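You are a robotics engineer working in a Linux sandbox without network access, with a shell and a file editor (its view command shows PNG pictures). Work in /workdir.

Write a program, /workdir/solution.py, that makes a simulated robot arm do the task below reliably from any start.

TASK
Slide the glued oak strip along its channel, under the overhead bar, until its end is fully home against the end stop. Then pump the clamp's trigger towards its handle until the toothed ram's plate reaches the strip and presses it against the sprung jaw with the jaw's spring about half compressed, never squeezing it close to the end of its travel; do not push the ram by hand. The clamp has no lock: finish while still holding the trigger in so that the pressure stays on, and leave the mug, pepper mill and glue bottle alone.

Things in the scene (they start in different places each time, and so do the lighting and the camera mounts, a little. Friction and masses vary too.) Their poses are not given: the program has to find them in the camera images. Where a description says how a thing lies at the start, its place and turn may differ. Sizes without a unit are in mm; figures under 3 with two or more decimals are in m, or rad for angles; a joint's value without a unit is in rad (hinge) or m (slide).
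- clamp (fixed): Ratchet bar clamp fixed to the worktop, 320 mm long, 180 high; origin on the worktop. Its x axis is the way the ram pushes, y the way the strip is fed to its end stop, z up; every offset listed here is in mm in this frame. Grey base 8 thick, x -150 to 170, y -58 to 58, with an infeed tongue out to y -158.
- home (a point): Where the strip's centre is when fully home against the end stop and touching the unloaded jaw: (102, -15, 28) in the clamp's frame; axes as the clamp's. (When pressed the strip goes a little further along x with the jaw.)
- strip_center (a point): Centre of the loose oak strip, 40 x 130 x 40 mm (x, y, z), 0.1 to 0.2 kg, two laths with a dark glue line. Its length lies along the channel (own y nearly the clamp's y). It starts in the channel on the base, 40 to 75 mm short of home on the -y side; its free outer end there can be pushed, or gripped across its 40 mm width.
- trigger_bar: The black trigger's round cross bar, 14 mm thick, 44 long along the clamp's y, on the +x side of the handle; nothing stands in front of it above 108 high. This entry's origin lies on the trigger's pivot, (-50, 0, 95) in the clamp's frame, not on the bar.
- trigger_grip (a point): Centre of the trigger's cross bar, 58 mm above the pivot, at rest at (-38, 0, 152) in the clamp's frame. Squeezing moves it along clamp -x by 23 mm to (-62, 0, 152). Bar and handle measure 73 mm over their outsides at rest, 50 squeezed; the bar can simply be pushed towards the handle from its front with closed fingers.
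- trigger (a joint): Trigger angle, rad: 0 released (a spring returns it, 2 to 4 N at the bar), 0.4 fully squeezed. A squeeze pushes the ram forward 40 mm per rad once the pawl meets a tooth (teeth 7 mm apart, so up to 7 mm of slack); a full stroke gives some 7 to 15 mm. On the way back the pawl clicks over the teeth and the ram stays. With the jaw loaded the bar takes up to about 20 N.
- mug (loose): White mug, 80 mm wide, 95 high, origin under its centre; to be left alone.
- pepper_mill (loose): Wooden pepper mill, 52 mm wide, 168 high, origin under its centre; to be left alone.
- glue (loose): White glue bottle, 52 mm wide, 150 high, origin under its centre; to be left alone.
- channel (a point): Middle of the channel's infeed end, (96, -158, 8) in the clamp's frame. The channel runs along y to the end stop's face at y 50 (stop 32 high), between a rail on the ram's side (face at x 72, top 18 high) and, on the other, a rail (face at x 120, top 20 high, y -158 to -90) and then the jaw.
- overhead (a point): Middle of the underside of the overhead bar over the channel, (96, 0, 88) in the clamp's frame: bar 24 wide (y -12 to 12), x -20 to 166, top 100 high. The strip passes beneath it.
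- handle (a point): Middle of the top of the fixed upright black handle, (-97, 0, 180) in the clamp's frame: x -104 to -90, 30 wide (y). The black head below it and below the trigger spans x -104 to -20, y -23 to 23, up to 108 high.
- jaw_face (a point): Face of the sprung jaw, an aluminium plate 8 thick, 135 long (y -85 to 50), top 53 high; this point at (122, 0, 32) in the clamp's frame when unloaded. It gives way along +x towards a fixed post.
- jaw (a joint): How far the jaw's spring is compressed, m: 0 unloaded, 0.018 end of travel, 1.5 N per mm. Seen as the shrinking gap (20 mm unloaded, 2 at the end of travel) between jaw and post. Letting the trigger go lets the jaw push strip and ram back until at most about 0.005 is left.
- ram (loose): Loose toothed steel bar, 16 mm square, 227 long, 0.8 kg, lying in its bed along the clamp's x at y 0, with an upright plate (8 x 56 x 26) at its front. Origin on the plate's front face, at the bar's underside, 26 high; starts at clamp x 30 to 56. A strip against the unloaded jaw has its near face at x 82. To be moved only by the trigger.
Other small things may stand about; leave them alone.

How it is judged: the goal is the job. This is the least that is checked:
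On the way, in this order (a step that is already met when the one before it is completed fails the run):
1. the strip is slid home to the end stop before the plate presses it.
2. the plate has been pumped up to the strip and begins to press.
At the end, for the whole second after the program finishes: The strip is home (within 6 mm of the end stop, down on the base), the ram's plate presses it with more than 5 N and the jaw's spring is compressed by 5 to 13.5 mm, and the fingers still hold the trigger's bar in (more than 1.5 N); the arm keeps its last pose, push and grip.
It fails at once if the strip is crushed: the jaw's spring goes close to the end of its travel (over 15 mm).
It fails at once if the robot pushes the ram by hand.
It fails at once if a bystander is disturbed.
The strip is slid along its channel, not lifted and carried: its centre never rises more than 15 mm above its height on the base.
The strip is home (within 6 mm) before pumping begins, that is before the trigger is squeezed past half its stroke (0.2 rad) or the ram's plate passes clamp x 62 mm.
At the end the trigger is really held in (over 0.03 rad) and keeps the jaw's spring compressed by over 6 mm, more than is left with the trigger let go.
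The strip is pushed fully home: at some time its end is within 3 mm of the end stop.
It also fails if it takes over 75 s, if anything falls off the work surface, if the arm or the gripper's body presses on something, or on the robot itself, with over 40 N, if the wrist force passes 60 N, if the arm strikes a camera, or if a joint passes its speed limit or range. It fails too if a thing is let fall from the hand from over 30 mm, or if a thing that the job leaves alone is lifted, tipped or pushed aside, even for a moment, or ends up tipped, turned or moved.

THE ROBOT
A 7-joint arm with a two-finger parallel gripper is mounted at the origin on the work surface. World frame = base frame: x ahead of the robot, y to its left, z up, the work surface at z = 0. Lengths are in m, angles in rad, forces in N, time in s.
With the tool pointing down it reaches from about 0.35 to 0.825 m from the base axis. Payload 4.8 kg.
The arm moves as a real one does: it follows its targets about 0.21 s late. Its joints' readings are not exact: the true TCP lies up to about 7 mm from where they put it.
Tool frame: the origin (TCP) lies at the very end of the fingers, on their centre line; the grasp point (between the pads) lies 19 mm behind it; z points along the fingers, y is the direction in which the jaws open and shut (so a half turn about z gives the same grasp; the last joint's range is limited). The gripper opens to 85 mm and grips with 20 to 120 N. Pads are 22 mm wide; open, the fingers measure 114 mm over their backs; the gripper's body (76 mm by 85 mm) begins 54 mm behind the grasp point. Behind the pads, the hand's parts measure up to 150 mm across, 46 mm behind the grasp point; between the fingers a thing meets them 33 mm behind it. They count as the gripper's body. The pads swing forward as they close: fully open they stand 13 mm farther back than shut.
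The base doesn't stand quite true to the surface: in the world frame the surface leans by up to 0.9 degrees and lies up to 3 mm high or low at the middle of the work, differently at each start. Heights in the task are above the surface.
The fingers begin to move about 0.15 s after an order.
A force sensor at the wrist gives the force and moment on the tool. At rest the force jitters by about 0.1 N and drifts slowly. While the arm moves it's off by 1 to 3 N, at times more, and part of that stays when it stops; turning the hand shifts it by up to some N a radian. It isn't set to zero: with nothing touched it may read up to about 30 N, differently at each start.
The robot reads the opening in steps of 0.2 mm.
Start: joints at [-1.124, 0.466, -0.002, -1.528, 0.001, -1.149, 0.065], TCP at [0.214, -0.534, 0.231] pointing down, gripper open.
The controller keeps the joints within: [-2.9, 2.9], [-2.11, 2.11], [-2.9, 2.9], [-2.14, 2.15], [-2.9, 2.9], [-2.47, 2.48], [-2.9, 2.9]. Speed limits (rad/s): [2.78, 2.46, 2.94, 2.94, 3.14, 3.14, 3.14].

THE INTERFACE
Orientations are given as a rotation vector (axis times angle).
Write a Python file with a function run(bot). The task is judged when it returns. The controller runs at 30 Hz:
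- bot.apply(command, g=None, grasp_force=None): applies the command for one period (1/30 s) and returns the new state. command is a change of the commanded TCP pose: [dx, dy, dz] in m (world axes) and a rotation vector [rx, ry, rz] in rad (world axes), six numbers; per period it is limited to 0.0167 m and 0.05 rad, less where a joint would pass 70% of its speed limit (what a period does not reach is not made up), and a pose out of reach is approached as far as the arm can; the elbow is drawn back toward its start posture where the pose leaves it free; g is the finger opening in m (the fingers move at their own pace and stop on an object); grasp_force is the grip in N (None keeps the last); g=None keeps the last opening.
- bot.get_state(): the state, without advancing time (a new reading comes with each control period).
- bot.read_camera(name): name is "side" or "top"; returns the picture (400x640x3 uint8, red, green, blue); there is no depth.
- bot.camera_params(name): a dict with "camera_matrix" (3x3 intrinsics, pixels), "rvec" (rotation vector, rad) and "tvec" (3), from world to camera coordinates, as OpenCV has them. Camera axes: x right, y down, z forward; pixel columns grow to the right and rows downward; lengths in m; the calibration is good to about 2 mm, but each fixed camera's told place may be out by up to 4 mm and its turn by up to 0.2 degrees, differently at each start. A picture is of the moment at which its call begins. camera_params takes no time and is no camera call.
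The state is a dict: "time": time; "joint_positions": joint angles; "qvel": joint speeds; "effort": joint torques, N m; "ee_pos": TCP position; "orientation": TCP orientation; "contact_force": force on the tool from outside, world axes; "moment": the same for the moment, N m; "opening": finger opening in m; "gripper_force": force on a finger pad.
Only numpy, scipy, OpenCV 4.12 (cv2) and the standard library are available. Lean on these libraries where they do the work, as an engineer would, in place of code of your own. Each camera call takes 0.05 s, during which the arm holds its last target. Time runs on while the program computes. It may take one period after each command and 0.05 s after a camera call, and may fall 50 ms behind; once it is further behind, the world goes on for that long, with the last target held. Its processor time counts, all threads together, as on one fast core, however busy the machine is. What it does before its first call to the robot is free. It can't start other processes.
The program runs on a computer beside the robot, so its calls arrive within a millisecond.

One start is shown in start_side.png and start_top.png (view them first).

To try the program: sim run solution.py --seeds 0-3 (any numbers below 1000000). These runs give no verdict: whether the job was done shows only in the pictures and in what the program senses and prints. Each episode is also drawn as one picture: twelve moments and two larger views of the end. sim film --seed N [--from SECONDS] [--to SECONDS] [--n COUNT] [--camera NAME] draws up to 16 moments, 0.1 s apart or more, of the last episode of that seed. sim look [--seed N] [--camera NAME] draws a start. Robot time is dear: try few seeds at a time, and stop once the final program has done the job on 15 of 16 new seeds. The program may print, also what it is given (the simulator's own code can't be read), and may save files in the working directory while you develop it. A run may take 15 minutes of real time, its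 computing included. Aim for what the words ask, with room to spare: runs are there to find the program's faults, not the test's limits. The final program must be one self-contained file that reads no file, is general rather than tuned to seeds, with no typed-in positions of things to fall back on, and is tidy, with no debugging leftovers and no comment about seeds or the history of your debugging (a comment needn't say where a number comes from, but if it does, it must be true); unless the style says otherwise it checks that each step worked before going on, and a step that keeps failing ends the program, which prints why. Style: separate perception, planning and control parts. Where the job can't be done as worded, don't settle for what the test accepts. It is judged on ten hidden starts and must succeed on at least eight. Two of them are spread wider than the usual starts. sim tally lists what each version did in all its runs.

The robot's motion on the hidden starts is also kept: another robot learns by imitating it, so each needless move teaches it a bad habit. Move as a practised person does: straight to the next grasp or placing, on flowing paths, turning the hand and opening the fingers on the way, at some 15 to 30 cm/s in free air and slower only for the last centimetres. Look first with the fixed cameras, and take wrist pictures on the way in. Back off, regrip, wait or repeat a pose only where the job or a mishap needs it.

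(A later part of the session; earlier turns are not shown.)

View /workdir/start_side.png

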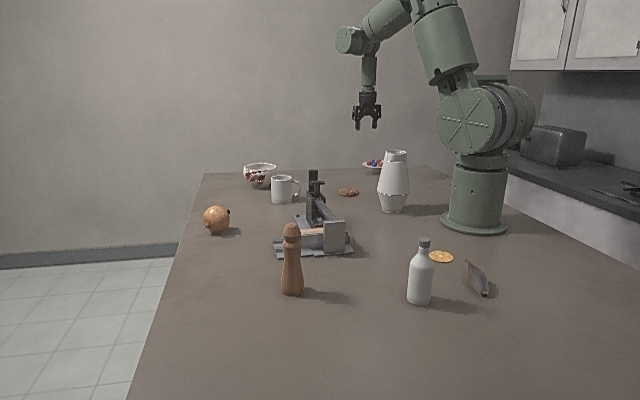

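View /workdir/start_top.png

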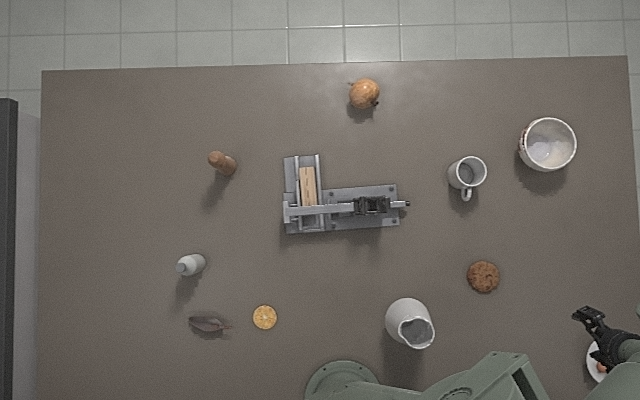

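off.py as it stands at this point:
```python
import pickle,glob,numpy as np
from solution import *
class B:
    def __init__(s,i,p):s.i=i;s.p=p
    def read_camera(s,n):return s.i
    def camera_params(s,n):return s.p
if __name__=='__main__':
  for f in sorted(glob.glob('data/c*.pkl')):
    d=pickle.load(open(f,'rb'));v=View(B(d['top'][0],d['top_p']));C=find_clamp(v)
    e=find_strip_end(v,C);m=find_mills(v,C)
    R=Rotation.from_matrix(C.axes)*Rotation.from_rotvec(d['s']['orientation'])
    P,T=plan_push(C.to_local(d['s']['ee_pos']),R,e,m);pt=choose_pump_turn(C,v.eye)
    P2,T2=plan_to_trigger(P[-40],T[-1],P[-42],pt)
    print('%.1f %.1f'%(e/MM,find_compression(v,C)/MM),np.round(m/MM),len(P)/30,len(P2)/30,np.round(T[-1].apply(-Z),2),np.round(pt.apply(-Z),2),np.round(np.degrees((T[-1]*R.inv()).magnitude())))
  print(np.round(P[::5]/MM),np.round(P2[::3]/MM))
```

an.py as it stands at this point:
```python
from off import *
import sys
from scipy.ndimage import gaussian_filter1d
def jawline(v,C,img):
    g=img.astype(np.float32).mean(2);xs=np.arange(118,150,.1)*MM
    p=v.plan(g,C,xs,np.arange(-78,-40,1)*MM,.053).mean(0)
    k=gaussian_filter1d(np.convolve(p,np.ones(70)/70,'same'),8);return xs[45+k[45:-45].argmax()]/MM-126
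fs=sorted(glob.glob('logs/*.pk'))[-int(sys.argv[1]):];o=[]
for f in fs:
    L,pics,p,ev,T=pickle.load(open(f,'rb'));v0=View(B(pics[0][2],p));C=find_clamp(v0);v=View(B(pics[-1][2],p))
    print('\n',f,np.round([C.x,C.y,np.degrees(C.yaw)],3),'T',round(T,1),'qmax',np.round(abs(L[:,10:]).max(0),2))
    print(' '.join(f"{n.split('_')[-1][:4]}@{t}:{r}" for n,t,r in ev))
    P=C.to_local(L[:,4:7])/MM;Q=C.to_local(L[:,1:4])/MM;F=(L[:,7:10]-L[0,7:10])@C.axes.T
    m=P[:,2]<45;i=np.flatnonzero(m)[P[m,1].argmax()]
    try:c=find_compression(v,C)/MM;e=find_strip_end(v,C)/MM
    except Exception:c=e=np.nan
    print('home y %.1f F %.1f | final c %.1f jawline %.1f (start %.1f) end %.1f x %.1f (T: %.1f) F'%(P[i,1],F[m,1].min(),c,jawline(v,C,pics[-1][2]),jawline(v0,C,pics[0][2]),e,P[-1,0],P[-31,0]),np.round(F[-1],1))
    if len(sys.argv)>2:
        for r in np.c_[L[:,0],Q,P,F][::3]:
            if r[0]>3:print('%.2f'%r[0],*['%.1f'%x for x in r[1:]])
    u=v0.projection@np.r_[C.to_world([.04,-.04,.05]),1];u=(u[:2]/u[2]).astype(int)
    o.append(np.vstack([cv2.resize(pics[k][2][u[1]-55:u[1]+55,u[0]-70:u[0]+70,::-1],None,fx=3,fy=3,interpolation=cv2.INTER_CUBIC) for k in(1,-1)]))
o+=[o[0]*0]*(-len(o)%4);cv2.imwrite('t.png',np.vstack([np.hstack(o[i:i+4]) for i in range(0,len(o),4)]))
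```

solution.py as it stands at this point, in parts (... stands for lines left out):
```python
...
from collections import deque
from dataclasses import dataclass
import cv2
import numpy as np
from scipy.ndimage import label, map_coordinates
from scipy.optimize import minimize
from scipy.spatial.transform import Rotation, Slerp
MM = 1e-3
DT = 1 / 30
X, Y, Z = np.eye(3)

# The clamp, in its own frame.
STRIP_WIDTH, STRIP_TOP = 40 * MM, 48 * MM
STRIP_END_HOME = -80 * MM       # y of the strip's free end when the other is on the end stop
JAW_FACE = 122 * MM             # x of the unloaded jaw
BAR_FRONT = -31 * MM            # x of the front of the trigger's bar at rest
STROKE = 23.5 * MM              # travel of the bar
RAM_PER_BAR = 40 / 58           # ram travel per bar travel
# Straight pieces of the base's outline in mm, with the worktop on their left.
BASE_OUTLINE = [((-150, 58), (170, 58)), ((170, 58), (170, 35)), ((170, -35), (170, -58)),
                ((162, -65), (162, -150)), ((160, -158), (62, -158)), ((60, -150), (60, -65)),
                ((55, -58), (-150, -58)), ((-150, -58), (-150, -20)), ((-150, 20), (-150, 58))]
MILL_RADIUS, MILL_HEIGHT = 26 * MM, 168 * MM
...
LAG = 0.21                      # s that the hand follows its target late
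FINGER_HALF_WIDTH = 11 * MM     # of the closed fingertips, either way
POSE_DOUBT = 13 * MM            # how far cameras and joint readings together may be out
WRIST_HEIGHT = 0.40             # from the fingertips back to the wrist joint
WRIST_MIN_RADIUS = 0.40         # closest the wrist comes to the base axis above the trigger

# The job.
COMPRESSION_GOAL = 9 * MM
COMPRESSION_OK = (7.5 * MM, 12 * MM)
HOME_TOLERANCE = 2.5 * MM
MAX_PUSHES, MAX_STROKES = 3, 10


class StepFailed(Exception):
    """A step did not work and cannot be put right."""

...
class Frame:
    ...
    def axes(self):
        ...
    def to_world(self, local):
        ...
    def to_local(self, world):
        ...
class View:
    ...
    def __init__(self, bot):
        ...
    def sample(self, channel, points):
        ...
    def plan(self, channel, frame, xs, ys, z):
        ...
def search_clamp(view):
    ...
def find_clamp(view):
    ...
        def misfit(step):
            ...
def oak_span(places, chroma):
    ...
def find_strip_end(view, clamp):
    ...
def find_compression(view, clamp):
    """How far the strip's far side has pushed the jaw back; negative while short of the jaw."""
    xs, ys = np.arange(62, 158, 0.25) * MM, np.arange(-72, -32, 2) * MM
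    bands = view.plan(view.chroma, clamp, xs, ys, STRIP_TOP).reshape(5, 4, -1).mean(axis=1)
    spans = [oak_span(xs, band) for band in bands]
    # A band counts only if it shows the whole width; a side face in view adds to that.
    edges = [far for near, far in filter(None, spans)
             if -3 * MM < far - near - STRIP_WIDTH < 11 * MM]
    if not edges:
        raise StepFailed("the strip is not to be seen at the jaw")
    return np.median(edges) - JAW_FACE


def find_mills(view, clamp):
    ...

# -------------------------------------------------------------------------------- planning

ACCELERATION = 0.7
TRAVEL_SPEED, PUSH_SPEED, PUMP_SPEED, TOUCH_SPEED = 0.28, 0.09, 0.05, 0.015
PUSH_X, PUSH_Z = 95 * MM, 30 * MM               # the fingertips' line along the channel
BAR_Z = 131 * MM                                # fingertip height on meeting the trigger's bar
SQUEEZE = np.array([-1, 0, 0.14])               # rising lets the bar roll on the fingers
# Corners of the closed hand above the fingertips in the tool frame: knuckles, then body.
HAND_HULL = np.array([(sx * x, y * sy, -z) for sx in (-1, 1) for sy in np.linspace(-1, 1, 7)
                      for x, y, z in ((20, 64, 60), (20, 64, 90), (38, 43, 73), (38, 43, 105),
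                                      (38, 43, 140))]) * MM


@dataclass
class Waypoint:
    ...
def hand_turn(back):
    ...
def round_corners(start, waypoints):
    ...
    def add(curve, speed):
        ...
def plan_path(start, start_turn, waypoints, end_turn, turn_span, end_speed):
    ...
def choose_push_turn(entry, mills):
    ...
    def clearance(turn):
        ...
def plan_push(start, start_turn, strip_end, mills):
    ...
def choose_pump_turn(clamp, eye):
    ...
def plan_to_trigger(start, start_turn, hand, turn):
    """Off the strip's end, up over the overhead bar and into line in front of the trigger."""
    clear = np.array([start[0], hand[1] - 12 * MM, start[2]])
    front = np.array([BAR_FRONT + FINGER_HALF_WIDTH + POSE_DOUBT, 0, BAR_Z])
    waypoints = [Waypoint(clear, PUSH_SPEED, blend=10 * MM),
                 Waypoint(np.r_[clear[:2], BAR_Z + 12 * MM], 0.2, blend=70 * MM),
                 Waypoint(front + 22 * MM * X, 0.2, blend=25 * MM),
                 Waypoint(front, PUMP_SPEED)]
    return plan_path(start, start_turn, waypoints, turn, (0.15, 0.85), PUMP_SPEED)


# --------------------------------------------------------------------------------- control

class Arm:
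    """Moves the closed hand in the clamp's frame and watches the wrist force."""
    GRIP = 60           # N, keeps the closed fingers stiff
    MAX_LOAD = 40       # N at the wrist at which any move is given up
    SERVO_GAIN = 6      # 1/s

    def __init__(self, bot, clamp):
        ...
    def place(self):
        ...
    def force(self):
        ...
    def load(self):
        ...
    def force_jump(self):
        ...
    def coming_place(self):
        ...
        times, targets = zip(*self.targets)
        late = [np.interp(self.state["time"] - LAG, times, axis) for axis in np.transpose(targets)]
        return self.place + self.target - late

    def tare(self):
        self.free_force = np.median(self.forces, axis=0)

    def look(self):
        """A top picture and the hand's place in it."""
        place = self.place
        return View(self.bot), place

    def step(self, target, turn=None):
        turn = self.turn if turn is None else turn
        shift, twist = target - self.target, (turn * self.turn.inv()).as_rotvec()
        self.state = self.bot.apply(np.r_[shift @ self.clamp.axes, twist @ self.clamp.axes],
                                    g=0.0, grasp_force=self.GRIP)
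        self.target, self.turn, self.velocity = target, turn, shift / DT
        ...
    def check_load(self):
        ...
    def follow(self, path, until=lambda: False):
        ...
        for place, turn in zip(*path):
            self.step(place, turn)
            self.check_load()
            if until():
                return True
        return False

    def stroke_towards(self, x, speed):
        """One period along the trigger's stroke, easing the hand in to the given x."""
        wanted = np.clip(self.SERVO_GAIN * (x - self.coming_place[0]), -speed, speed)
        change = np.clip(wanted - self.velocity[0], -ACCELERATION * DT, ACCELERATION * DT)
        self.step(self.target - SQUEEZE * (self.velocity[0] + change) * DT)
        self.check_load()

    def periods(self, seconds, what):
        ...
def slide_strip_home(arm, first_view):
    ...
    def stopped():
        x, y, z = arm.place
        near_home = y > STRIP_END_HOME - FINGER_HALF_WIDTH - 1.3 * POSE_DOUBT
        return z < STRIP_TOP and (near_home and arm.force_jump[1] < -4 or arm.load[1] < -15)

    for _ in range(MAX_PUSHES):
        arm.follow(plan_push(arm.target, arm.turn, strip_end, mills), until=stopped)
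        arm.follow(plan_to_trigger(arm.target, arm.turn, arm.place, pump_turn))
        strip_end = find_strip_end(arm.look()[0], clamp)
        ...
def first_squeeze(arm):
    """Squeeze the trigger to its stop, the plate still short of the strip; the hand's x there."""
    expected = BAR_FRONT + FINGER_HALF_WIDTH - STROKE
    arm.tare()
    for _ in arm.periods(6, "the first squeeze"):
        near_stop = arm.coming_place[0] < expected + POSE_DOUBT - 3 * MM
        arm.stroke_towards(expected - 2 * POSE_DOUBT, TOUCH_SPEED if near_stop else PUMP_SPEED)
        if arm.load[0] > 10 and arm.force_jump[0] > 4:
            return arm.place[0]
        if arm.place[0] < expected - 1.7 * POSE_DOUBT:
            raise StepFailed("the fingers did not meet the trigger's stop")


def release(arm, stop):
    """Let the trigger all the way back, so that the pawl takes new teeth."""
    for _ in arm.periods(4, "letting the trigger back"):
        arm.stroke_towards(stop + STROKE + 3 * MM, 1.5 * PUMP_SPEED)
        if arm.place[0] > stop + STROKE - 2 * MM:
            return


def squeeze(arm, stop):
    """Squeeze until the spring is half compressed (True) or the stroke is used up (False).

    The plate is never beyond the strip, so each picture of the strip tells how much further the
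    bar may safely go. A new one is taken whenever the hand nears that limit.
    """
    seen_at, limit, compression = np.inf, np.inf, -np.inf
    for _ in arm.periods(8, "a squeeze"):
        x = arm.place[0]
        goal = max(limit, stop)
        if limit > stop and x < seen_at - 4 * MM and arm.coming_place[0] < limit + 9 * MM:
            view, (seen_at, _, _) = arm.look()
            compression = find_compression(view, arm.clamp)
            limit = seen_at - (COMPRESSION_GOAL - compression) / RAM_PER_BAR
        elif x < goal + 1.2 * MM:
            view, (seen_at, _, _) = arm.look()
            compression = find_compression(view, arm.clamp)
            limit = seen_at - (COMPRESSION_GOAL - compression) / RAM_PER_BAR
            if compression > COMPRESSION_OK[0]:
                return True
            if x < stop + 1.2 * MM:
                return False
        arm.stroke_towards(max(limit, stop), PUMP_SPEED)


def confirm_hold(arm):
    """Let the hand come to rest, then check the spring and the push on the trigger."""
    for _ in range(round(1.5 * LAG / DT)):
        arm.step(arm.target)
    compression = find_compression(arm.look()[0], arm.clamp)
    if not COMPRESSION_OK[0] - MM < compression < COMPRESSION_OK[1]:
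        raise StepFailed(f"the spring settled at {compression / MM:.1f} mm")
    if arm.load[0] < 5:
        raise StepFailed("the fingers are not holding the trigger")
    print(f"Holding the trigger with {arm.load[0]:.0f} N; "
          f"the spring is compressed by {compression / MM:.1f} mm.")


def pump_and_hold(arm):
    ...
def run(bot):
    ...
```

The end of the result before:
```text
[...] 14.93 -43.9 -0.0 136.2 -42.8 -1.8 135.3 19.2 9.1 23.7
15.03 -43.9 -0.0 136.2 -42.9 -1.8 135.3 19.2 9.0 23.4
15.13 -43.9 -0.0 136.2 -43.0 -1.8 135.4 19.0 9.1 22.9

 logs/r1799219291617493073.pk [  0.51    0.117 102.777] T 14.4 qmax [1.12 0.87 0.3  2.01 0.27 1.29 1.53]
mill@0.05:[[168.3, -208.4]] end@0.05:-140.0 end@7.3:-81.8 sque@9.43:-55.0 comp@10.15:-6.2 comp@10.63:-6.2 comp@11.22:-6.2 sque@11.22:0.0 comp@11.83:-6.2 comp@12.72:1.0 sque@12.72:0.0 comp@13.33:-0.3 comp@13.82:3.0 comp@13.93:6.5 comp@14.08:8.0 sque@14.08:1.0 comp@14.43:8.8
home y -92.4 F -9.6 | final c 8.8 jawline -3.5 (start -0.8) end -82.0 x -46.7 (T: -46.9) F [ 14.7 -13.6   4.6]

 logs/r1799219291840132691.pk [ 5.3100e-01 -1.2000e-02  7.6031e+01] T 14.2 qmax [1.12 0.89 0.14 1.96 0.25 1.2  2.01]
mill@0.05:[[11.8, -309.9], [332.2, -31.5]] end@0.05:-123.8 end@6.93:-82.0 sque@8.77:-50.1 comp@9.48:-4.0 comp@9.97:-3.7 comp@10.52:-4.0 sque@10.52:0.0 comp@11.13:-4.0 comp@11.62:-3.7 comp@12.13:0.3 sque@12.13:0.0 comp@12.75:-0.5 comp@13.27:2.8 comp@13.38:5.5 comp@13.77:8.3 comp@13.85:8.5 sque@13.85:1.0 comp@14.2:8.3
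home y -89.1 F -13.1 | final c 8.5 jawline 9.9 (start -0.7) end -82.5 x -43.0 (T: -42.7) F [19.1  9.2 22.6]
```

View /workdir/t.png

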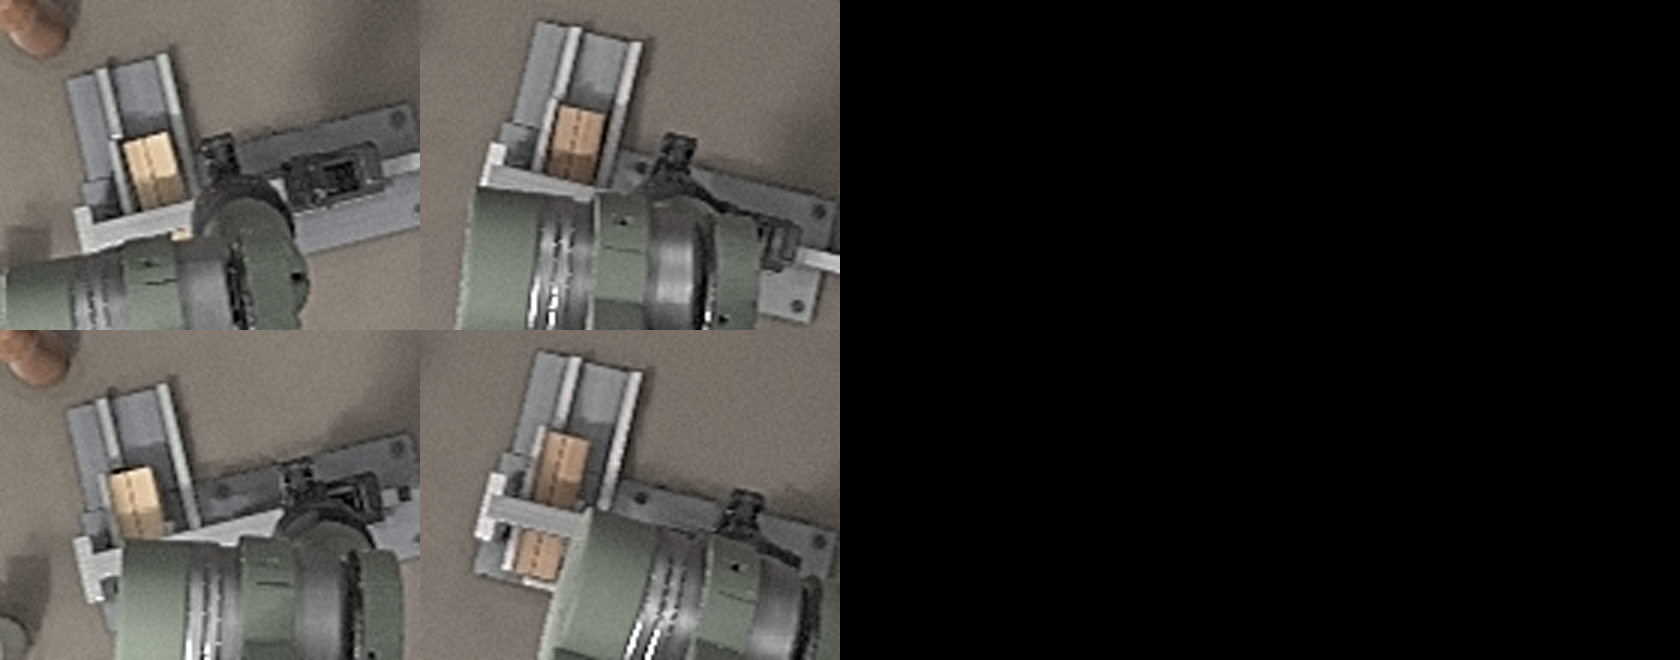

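```bash
cd /workdir; cat > e.py <<'E'
from off import *
np.set_printoptions(linewidth=250)
o=[]
for f in sorted(glob.glob('logs/*.pk'))[-2:]:
    L,pics,p,ev,T=pickle.load(open(f,'rb'));v0=View(B(pics[0][2],p));C=find_clamp(v0)
    for k in (0,1,-1):
        img=pics[k][2].astype(np.float32);v=View(B(pics[k][2],p))
        xs=np.arange(60,180,.2)*MM;ys=np.arange(-100,65,.2)*MM
        im=np.dstack([v.plan(img[...,c],C,xs,ys,.05) for c in(2,1,0)]).astype(np.uint8).copy()
        for x in(82,122,130,140):cv2.line(im,((x-60)*5,0),((x-60)*5,200),(0,255,0))
        for y in(-85,-80,50):cv2.line(im,(150,(y+100)*5),(400,(y+100)*5),(0,0,255))
        o.append(im)
    xs=np.arange(82,150,2)*MM;ys=np.arange(-72,-50,2)*MM
    print((xs/MM).round().astype(int));print(v.plan(img.mean(2),C,xs,ys,.05).mean(0).astype(int));print(v.plan(v.chroma,C,xs,ys,.05).mean(0).astype(int))
    for k in (0,-1):
        img=pics[k][2].astype(np.float32)
        xs=np.arange(-210,-115,.25)*MM;pr=v.plan(img.mean(2),C,xs,np.arange(-5,5.1,1)*MM,.042).mean(0)
        print(pr[::8].astype(int))
cv2.imwrite('t.png',np.vstack([np.hstack(o[:3]),np.hstack(o[3:])]))
E
python3 e.py
```

View /workdir/t.png

```text
[ 82  84  86  88  90  92  94  96  98 100 102 104 106 108 110 112 114 116 118 120 122 124 126 128 130 132 134 136 138 140 142 144 146 148]
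[ 58  55  60  79 136 187 206 201 197 195 193 193 194 196 177 160 162 183 186 179 171 163 152 133 119 130 155 164 148 126 114 119 125 128]
[ 6 12 19 27 36 43 50 54 56 58 58 58 58 58 57 57 57 57 57 57 55 51 45 38 29 21 13  7  2  0 -2 -2 -2 -2]
[116 115 115 115 113 113 113 113 113 114 113 111 111  96  69  50  49  45  49  91 144 171 171 167 166 166 164 164 164 163 162 163 161 162 161 161 158 152 145 136 129 127 124 121 119 116 113 115]
[119 119 119 118 118 116 119 120 119 119 120 122 121 119 119 122 122 122 123 122 123 122 119 117 118 117 114 108  98  88  84  98 120 129 129 130 122  96  64  45  44  37  45  84 116 127 126 126]
[ 82  84  86  88  90  92  94  96  98 100 102 104 106 108 110 112 114 116 118 120 122 124 126 128 130 132 134 136 138 140 142 144 146 148]
[ 73  70  66  62  83 115 134 139 142 141 137 138 147 156 151 130 123 135 146 144 142 135 121 100  93 120 156 171 153 129 114 116 122 126]
[ 2  6 11 19 27 35 42 48 51 53 53 53 52 52 51 50 49 48 47 46 44 42 37 32 25 18 12  8  4  1  0 -1 -2 -2]
[107 108 110 111 110 108 107 107 107 107 109 110 104  80  51  40  40  34  55 119 172 192 186 183 181 179 177 177 177 176 173 171 170 168 164 158 157 155 155 152 139 126 126 128 112  85  64  74]
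[113 112 112 112 113 112 112 112 113 114 114 115 117 115 110  98  84  69  70  71  72  73  71  73  73  73  75  76  77  79  81  80  69  51  44  42  45  54  57  57  50  56  61  71  72  71  72  71]
```

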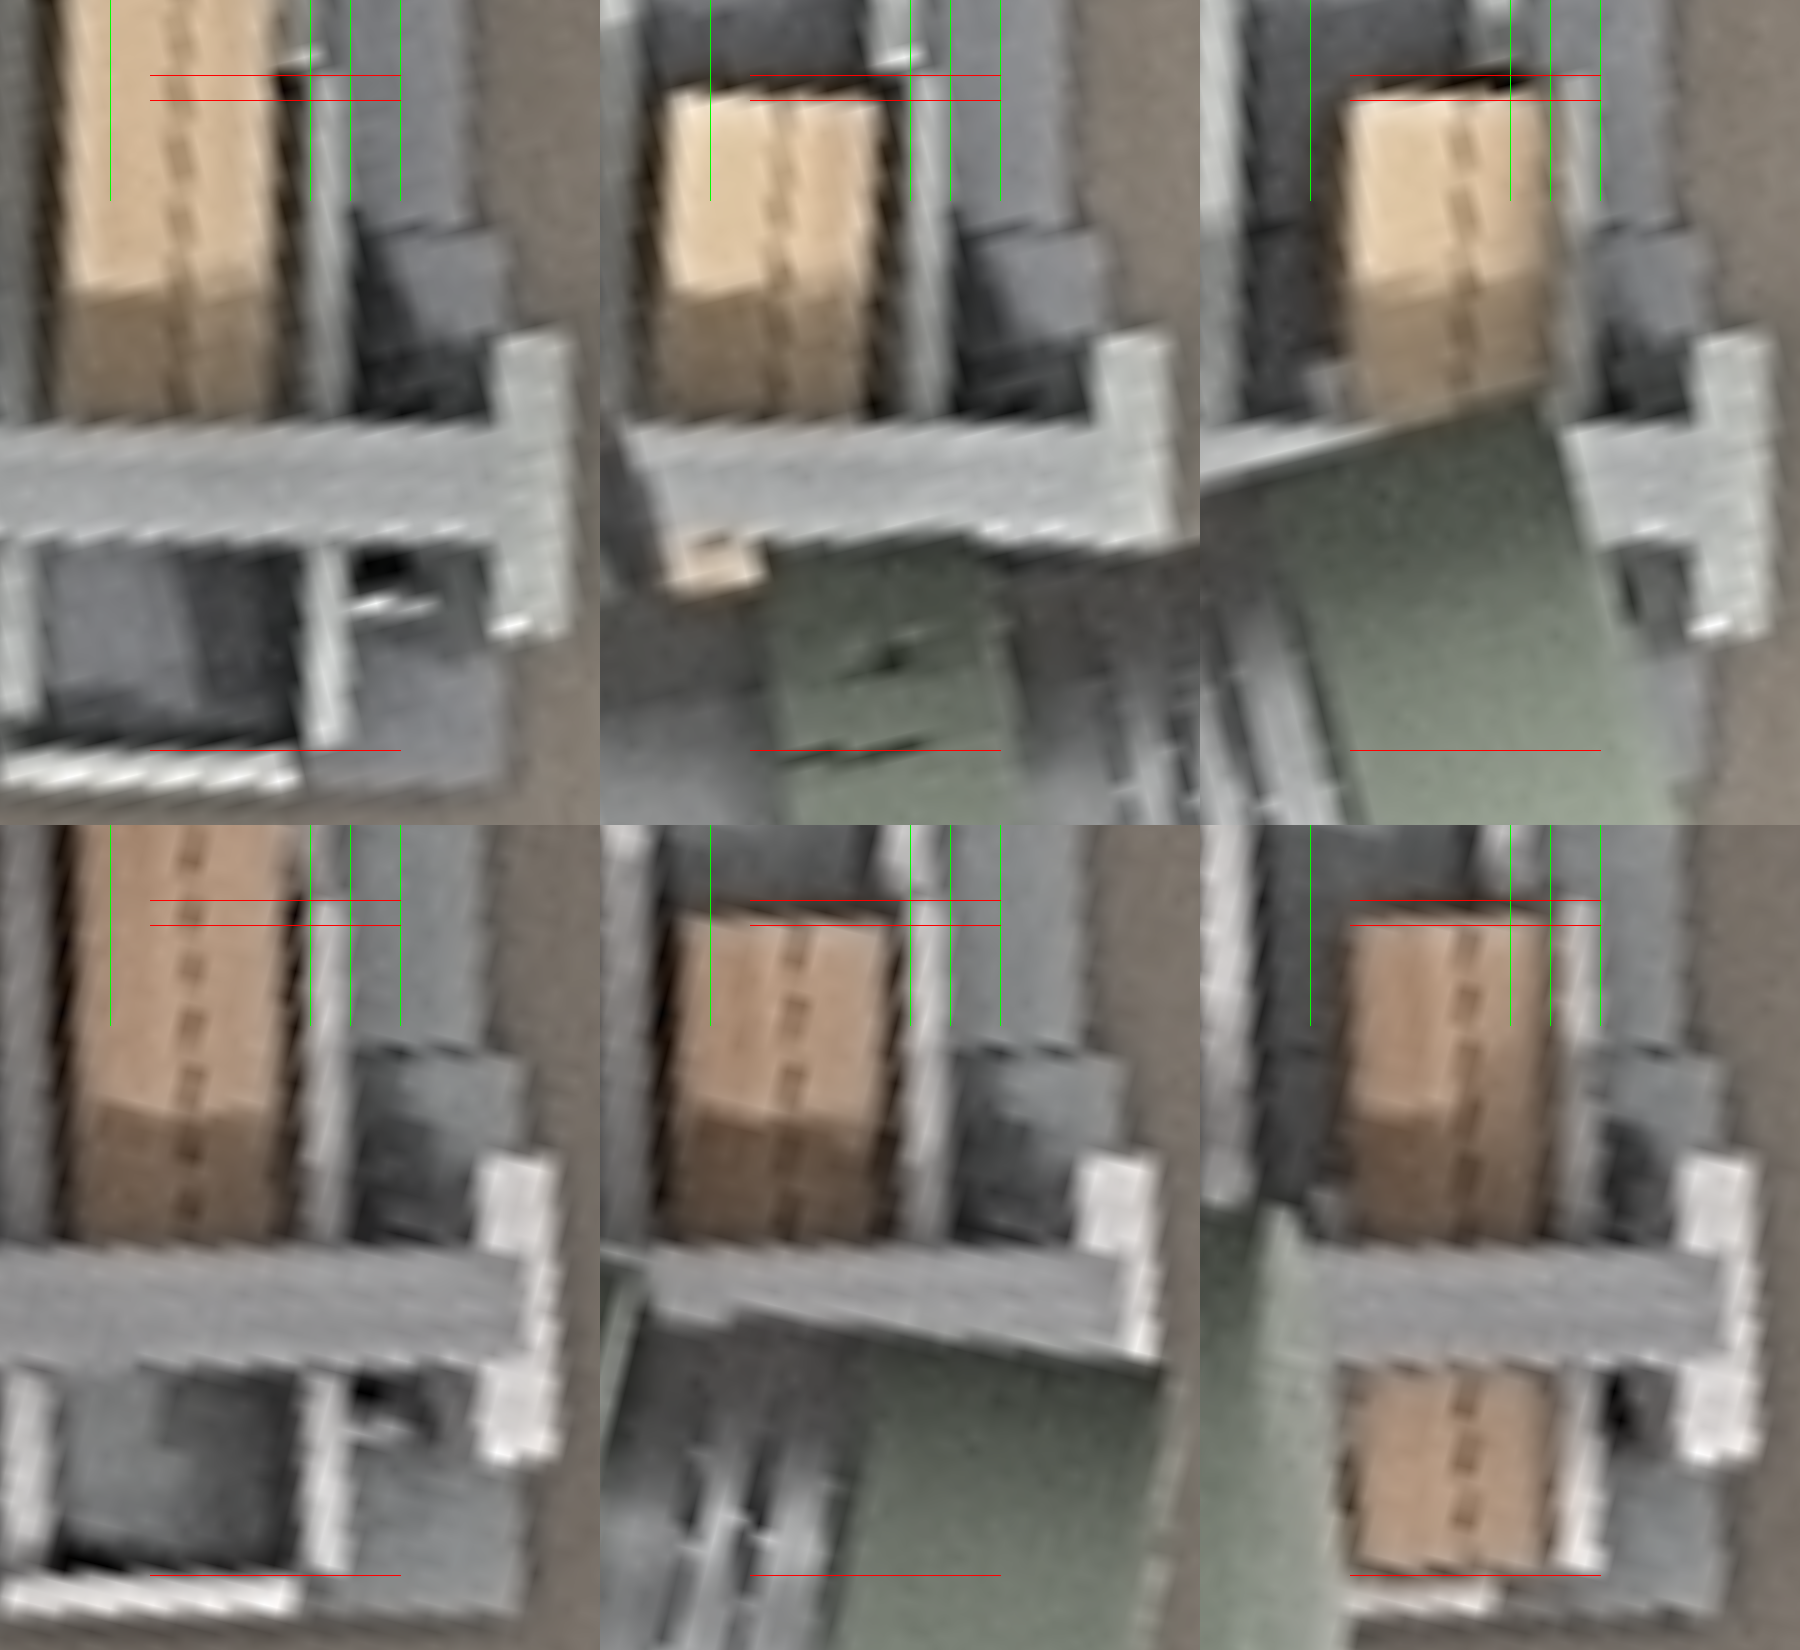

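```bash
cd /workdir; python3 - <<'E'
s=open('solution.py').read()
def rep(a,b):
    global s
    assert s.count(a)==1,a
    s=s.replace(a,b)
rep("    return np.median(edges) - JAW_FACE\n","    return np.median(edges) + JAW_SHADE - JAW_FACE\n")
rep("BAR_FRONT = -31","JAW_SHADE = 1.7 * MM            # the strip's colour fades this far short of the jaw\nBAR_FRONT = -31")
rep("HOME_TOLERANCE = 2.5","HOME_TOLERANCE = 4")
rep("SQUEEZE = np.array([-1, 0, 0.14])               # rising lets the bar roll on the fingers\n","")
rep('''# --------------------------------------------------------------------------------- control
''','''def stroke_place(x, stop):
    """The fingertips' place at x on the stroke: they rise with the bar, so it rolls on them."""
    radius, arm_length = 7 * MM, 58 * MM
    travel = np.clip(stop + STROKE - x, 0, STROKE)
    return np.array([x, 0, BAR_Z + travel * (radius + (STROKE - travel) / 2) / arm_length])


# --------------------------------------------------------------------------------- control
''')
rep('''    def stroke_towards(self, x, speed):
        """One period along the trigger's stroke, easing the hand in to the given x."""''','''    def stroke_towards(self, x, speed, stop):
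        """One period along the stroke that ends at stop, easing the hand in to the given x."""''')
rep("self.step(self.target - SQUEEZE * (self.velocity[0] + change) * DT)","self.step(stroke_place(self.target[0] + (self.velocity[0] + change) * DT, stop))")
rep("        arm.stroke_towards(expected - 2 * POSE_DOUBT, TOUCH_SPEED if near_stop else PUMP_SPEED)\n","        speed = TOUCH_SPEED if near_stop else PUMP_SPEED\n        arm.stroke_towards(expected - 2 * POSE_DOUBT, speed, expected)\n")
rep("1.5 * PUMP_SPEED)","1.5 * PUMP_SPEED, stop)")
rep("MAX_LOAD = 40 ","MAX_LOAD = 45 ")
a=s.index("    seen_at, limit, compression");b=s.index("def confirm_hold")
s=s[:a]+'''    seen_at = limit = np.inf
    for _ in arm.periods(8, "a squeeze"):
        x = arm.place[0]
        nearing = limit > stop and x < seen_at - 4 * MM and arm.coming_place[0] < limit + 9 * MM
        used_up = x < stop + 1.2 * MM
        if nearing or used_up or x < limit + 1.2 * MM:
            seen_at, compression = x, find_compression(View(arm.bot), arm.clamp)
            limit = seen_at - (COMPRESSION_GOAL - compression) / RAM_PER_BAR
            if compression > COMPRESSION_OK[0]:
                return True
            if used_up:
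                return False
        arm.stroke_towards(max(limit, stop), PUMP_SPEED, stop)


'''+s[b:]
rep('''    def look(self):
        """A top picture and the hand's place in it."""
        place = self.place
        return View(self.bot), place

''','')
s=s.replace("arm.look()[0]","View(arm.bot)")
open('solution.py','w').write(s)
s=open('an.py').read()
s=s.replace("def jawline(v,C,img):","def jawline(v,C,img,c=0):").replace("np.arange(118,150,.1)*MM","(np.arange(117,135,.1)+c)*MM").replace("jawline(v,C,pics[-1][2])","jawline(v,C,pics[-1][2],c)")
open('an.py','w').write(s)
E
cat solution.py tail.txt > dev.py; sim run dev.py --seeds 2-7 | grep -v drawn; python3 an.py 6
```

View /workdir/t.png

```text
seed 2: ran (16.88 s, 0.07 s of it while the program computed)
  peaks (forces smoothed over 0.04 s; joint_speed as a share of its limit): {'wrist_N': 25.74, 'joint_speed': 0.28}
  printed:
    Holding the trigger with 12 N; the spring is compressed by 8.2 mm.
    [0.00991502 0.56010535 1.248466  ]
seed 3: ran (15.02 s)
  peaks (forces smoothed over 0.04 s; joint_speed as a share of its limit): {'wrist_N': 27.93, 'joint_speed': 0.26}
  printed:
    Holding the trigger with 12 N; the spring is compressed by 8.5 mm.
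    [0.03556408 0.53665301 1.25559433]
seed 4: ran (14.32 s)
  peaks (forces smoothed over 0.04 s; joint_speed as a share of its limit): {'wrist_N': 24.16, 'joint_speed': 0.29}
  printed:
    Holding the trigger with 13 N; the spring is compressed by 8.7 mm.
    [0.03296694 0.56344988 1.25414876]
seed 5: ran (17.74 s, 0.06 s of it while the program computed)
  peaks (forces smoothed over 0.04 s; joint_speed as a share of its limit): {'wrist_N': 25.56, 'joint_speed': 0.27}
  printed:
    Holding the trigger with 15 N; the spring is compressed by 8.5 mm.
    [0.02969112 0.54569904 1.24326882]
seed 6: ran (14.43 s)
  peaks (forces smoothed over 0.04 s; joint_speed as a share of its limit): {'wrist_N': 23.64, 'joint_speed': 0.27}
  printed:
    Holding the trigger with 12 N; the spring is compressed by 8.2 mm.
    [0.01109117 0.56024686 1.25764253]
seed 7: ran (16.08 s)
  peaks (forces smoothed over 0.04 s; joint_speed as a share of its limit): {'wrist_N': 28.07, 'joint_speed': 0.28}
  printed:
    Holding the trigger with 18 N; the spring is compressed by 8.7 mm.
    [0.02941183 0.55449874 1.2246427 ]
6 run

 logs/r1799219565051537415.pk [ 4.4200e-01 -1.7000e-02  7.7785e+01] T 12.0 qmax [1.12 0.77 0.11 2.06 0.26 1.15 1.97]
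mill@0.05:[[23.5, -376.5], [333.3, -170.0]] end@0.05:-141.8 end@6.57:-83.0 sque@7.9:-43.4 comp@8.62:-2.8 comp@9.13:-2.8 comp@9.65:-2.5 sque@9.65:0.0 comp@10.3:-2.0 comp@10.82:-0.8 comp@10.93:1.7 comp@11.15:4.7 comp@11.4:7.2 comp@11.62:8.0 sque@11.62:1.0 comp@11.97:8.7
home y -94.9 F -10.0 | final c 8.7 jawline 7.2 (start -0.4) end -83.0 x -42.3 (T: -41.9) F [ 14.  -12.9   6.6]

 logs/r1799219565415981839.pk [ 0.506 -0.097 92.187] T 12.7 qmax [1.12 0.83 0.14 2.07 0.28 1.16 1.67]
mill@0.05:[[6.0, -327.3]] end@0.05:-138.2 end@7.0:-79.8 sque@8.67:-45.2 comp@9.42:-5.3 comp@9.87:-5.3 comp@10.42:-2.8 sque@10.42:0.0 comp@11.07:-2.5 comp@11.52:-1.0 comp@11.6:0.9 comp@11.72:3.7 comp@12.0:6.5 comp@12.32:8.2 sque@12.32:1.0 comp@12.67:8.5
home y -88.0 F -11.7 | final c 8.5 jawline 7.5 (start 0.4) end -79.8 x -43.6 (T: -44.0) F [10.4  2.1  6.7]

 logs/r1799219574284670538.pk [5.0200e-01 8.0000e-03 8.3456e+01] T 15.3 qmax [1.12 0.86 0.15 2.03 0.27 1.18 1.94]
mill@0.05:[[-45.1, -333.6]] end@0.05:-141.0 end@7.0:-81.0 sque@8.77:-49.3 comp@9.48:-6.3 comp@9.97:-6.3 comp@10.55:-6.3 sque@10.55:0.0 comp@11.17:-6.6 comp@12.08:-6.3 sque@12.08:0.0 comp@12.7:-6.3 comp@13.58:1.2 sque@13.58:0.0 comp@14.2:-0.1 comp@14.68:3.5 comp@14.8:6.2 comp@14.98:8.0 sque@14.98:1.0 comp@15.33:8.5
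home y -91.8 F -10.8 | final c 8.7 jawline 8.4 (start -1.0) end -81.5 x -40.2 (T: -40.2) F [14.6 -6.3  8.4]

 logs/r1799219580332336908.pk [5.1600e-01 3.0000e-02 7.8234e+01] T 14.5 qmax [1.12 0.88 0.15 1.99 0.26 1.19 2.05]
mill@0.12:[[-37.7, -335.3], [332.5, -93.4]] end@0.12:-129.2 end@7.27:-80.5 sque@9.07:-50.0 comp@9.78:-5.5 comp@10.27:-5.5 comp@10.82:-5.5 sque@10.82:0.0 comp@11.43:-5.5 comp@11.92:-5.5 comp@12.4:-3.0 sque@12.4:0.0 comp@13.02:-3.3 comp@13.5:-2.3 comp@13.58:0.4 comp@13.7:3.2 comp@14.18:8.0 sque@14.18:1.0 comp@14.53:8.2
home y -87.0 F -10.6 | final c 8.2 jawline 8.4 (start -0.2) end -81.2 x -50.1 (T: -49.7) F [16.9  1.2 12.1]

 logs/r1799219611925769163.pk [ 4.6900e-01 -2.9000e-02  8.6723e+01] T 12.1 qmax [1.12 0.79 0.13 2.06 0.27 1.15 1.85]
mill@0.05:[[-27.5, -363.7]] end@0.05:-134.0 end@6.63:-82.2 sque@8.0:-43.4 comp@8.72:-2.3 comp@9.2:-2.0 comp@9.28:-2.3 comp@9.8:-2.0 sque@9.8:0.0 comp@10.42:-1.8 comp@10.9:-0.5 comp@10.98:1.7 comp@11.13:4.2 comp@11.42:6.7 comp@11.73:8.0 sque@11.73:1.0 comp@12.08:8.2
home y -93.6 F -10.7 | final c 9.0 jawline 7.8 (start -0.1) end -83.0 x -43.0 (T: -42.1) F [13.1 -6.3 -1.9]

 logs/r1799219615533428619.pk [4.930e-01 3.300e-02 8.223e+01] T 13.7 qmax [1.12 0.83 0.14 2.05 0.27 1.15 2.01]
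mill@0.05:[[-64.8, -349.1], [317.8, -118.1]] end@0.05:-124.2 end@6.77:-80.8 sque@8.3:-46.5 comp@9.02:-4.8 comp@9.5:-4.8 comp@10.05:-3.8 sque@10.05:0.0 comp@10.67:-3.3 comp@11.15:-1.5 comp@11.23:0.4 comp@11.78:7.2 sque@11.78:0.0 comp@12.47:-0.5 comp@12.98:3.2 comp@13.1:6.2 comp@13.38:8.2 sque@13.38:1.0 comp@13.73:8.7
home y -92.8 F -9.7 | final c 9.2 jawline 8.4 (start -1.4) end -81.2 x -38.5 (T: -37.4) F [16.6 -5.  10.3]
```

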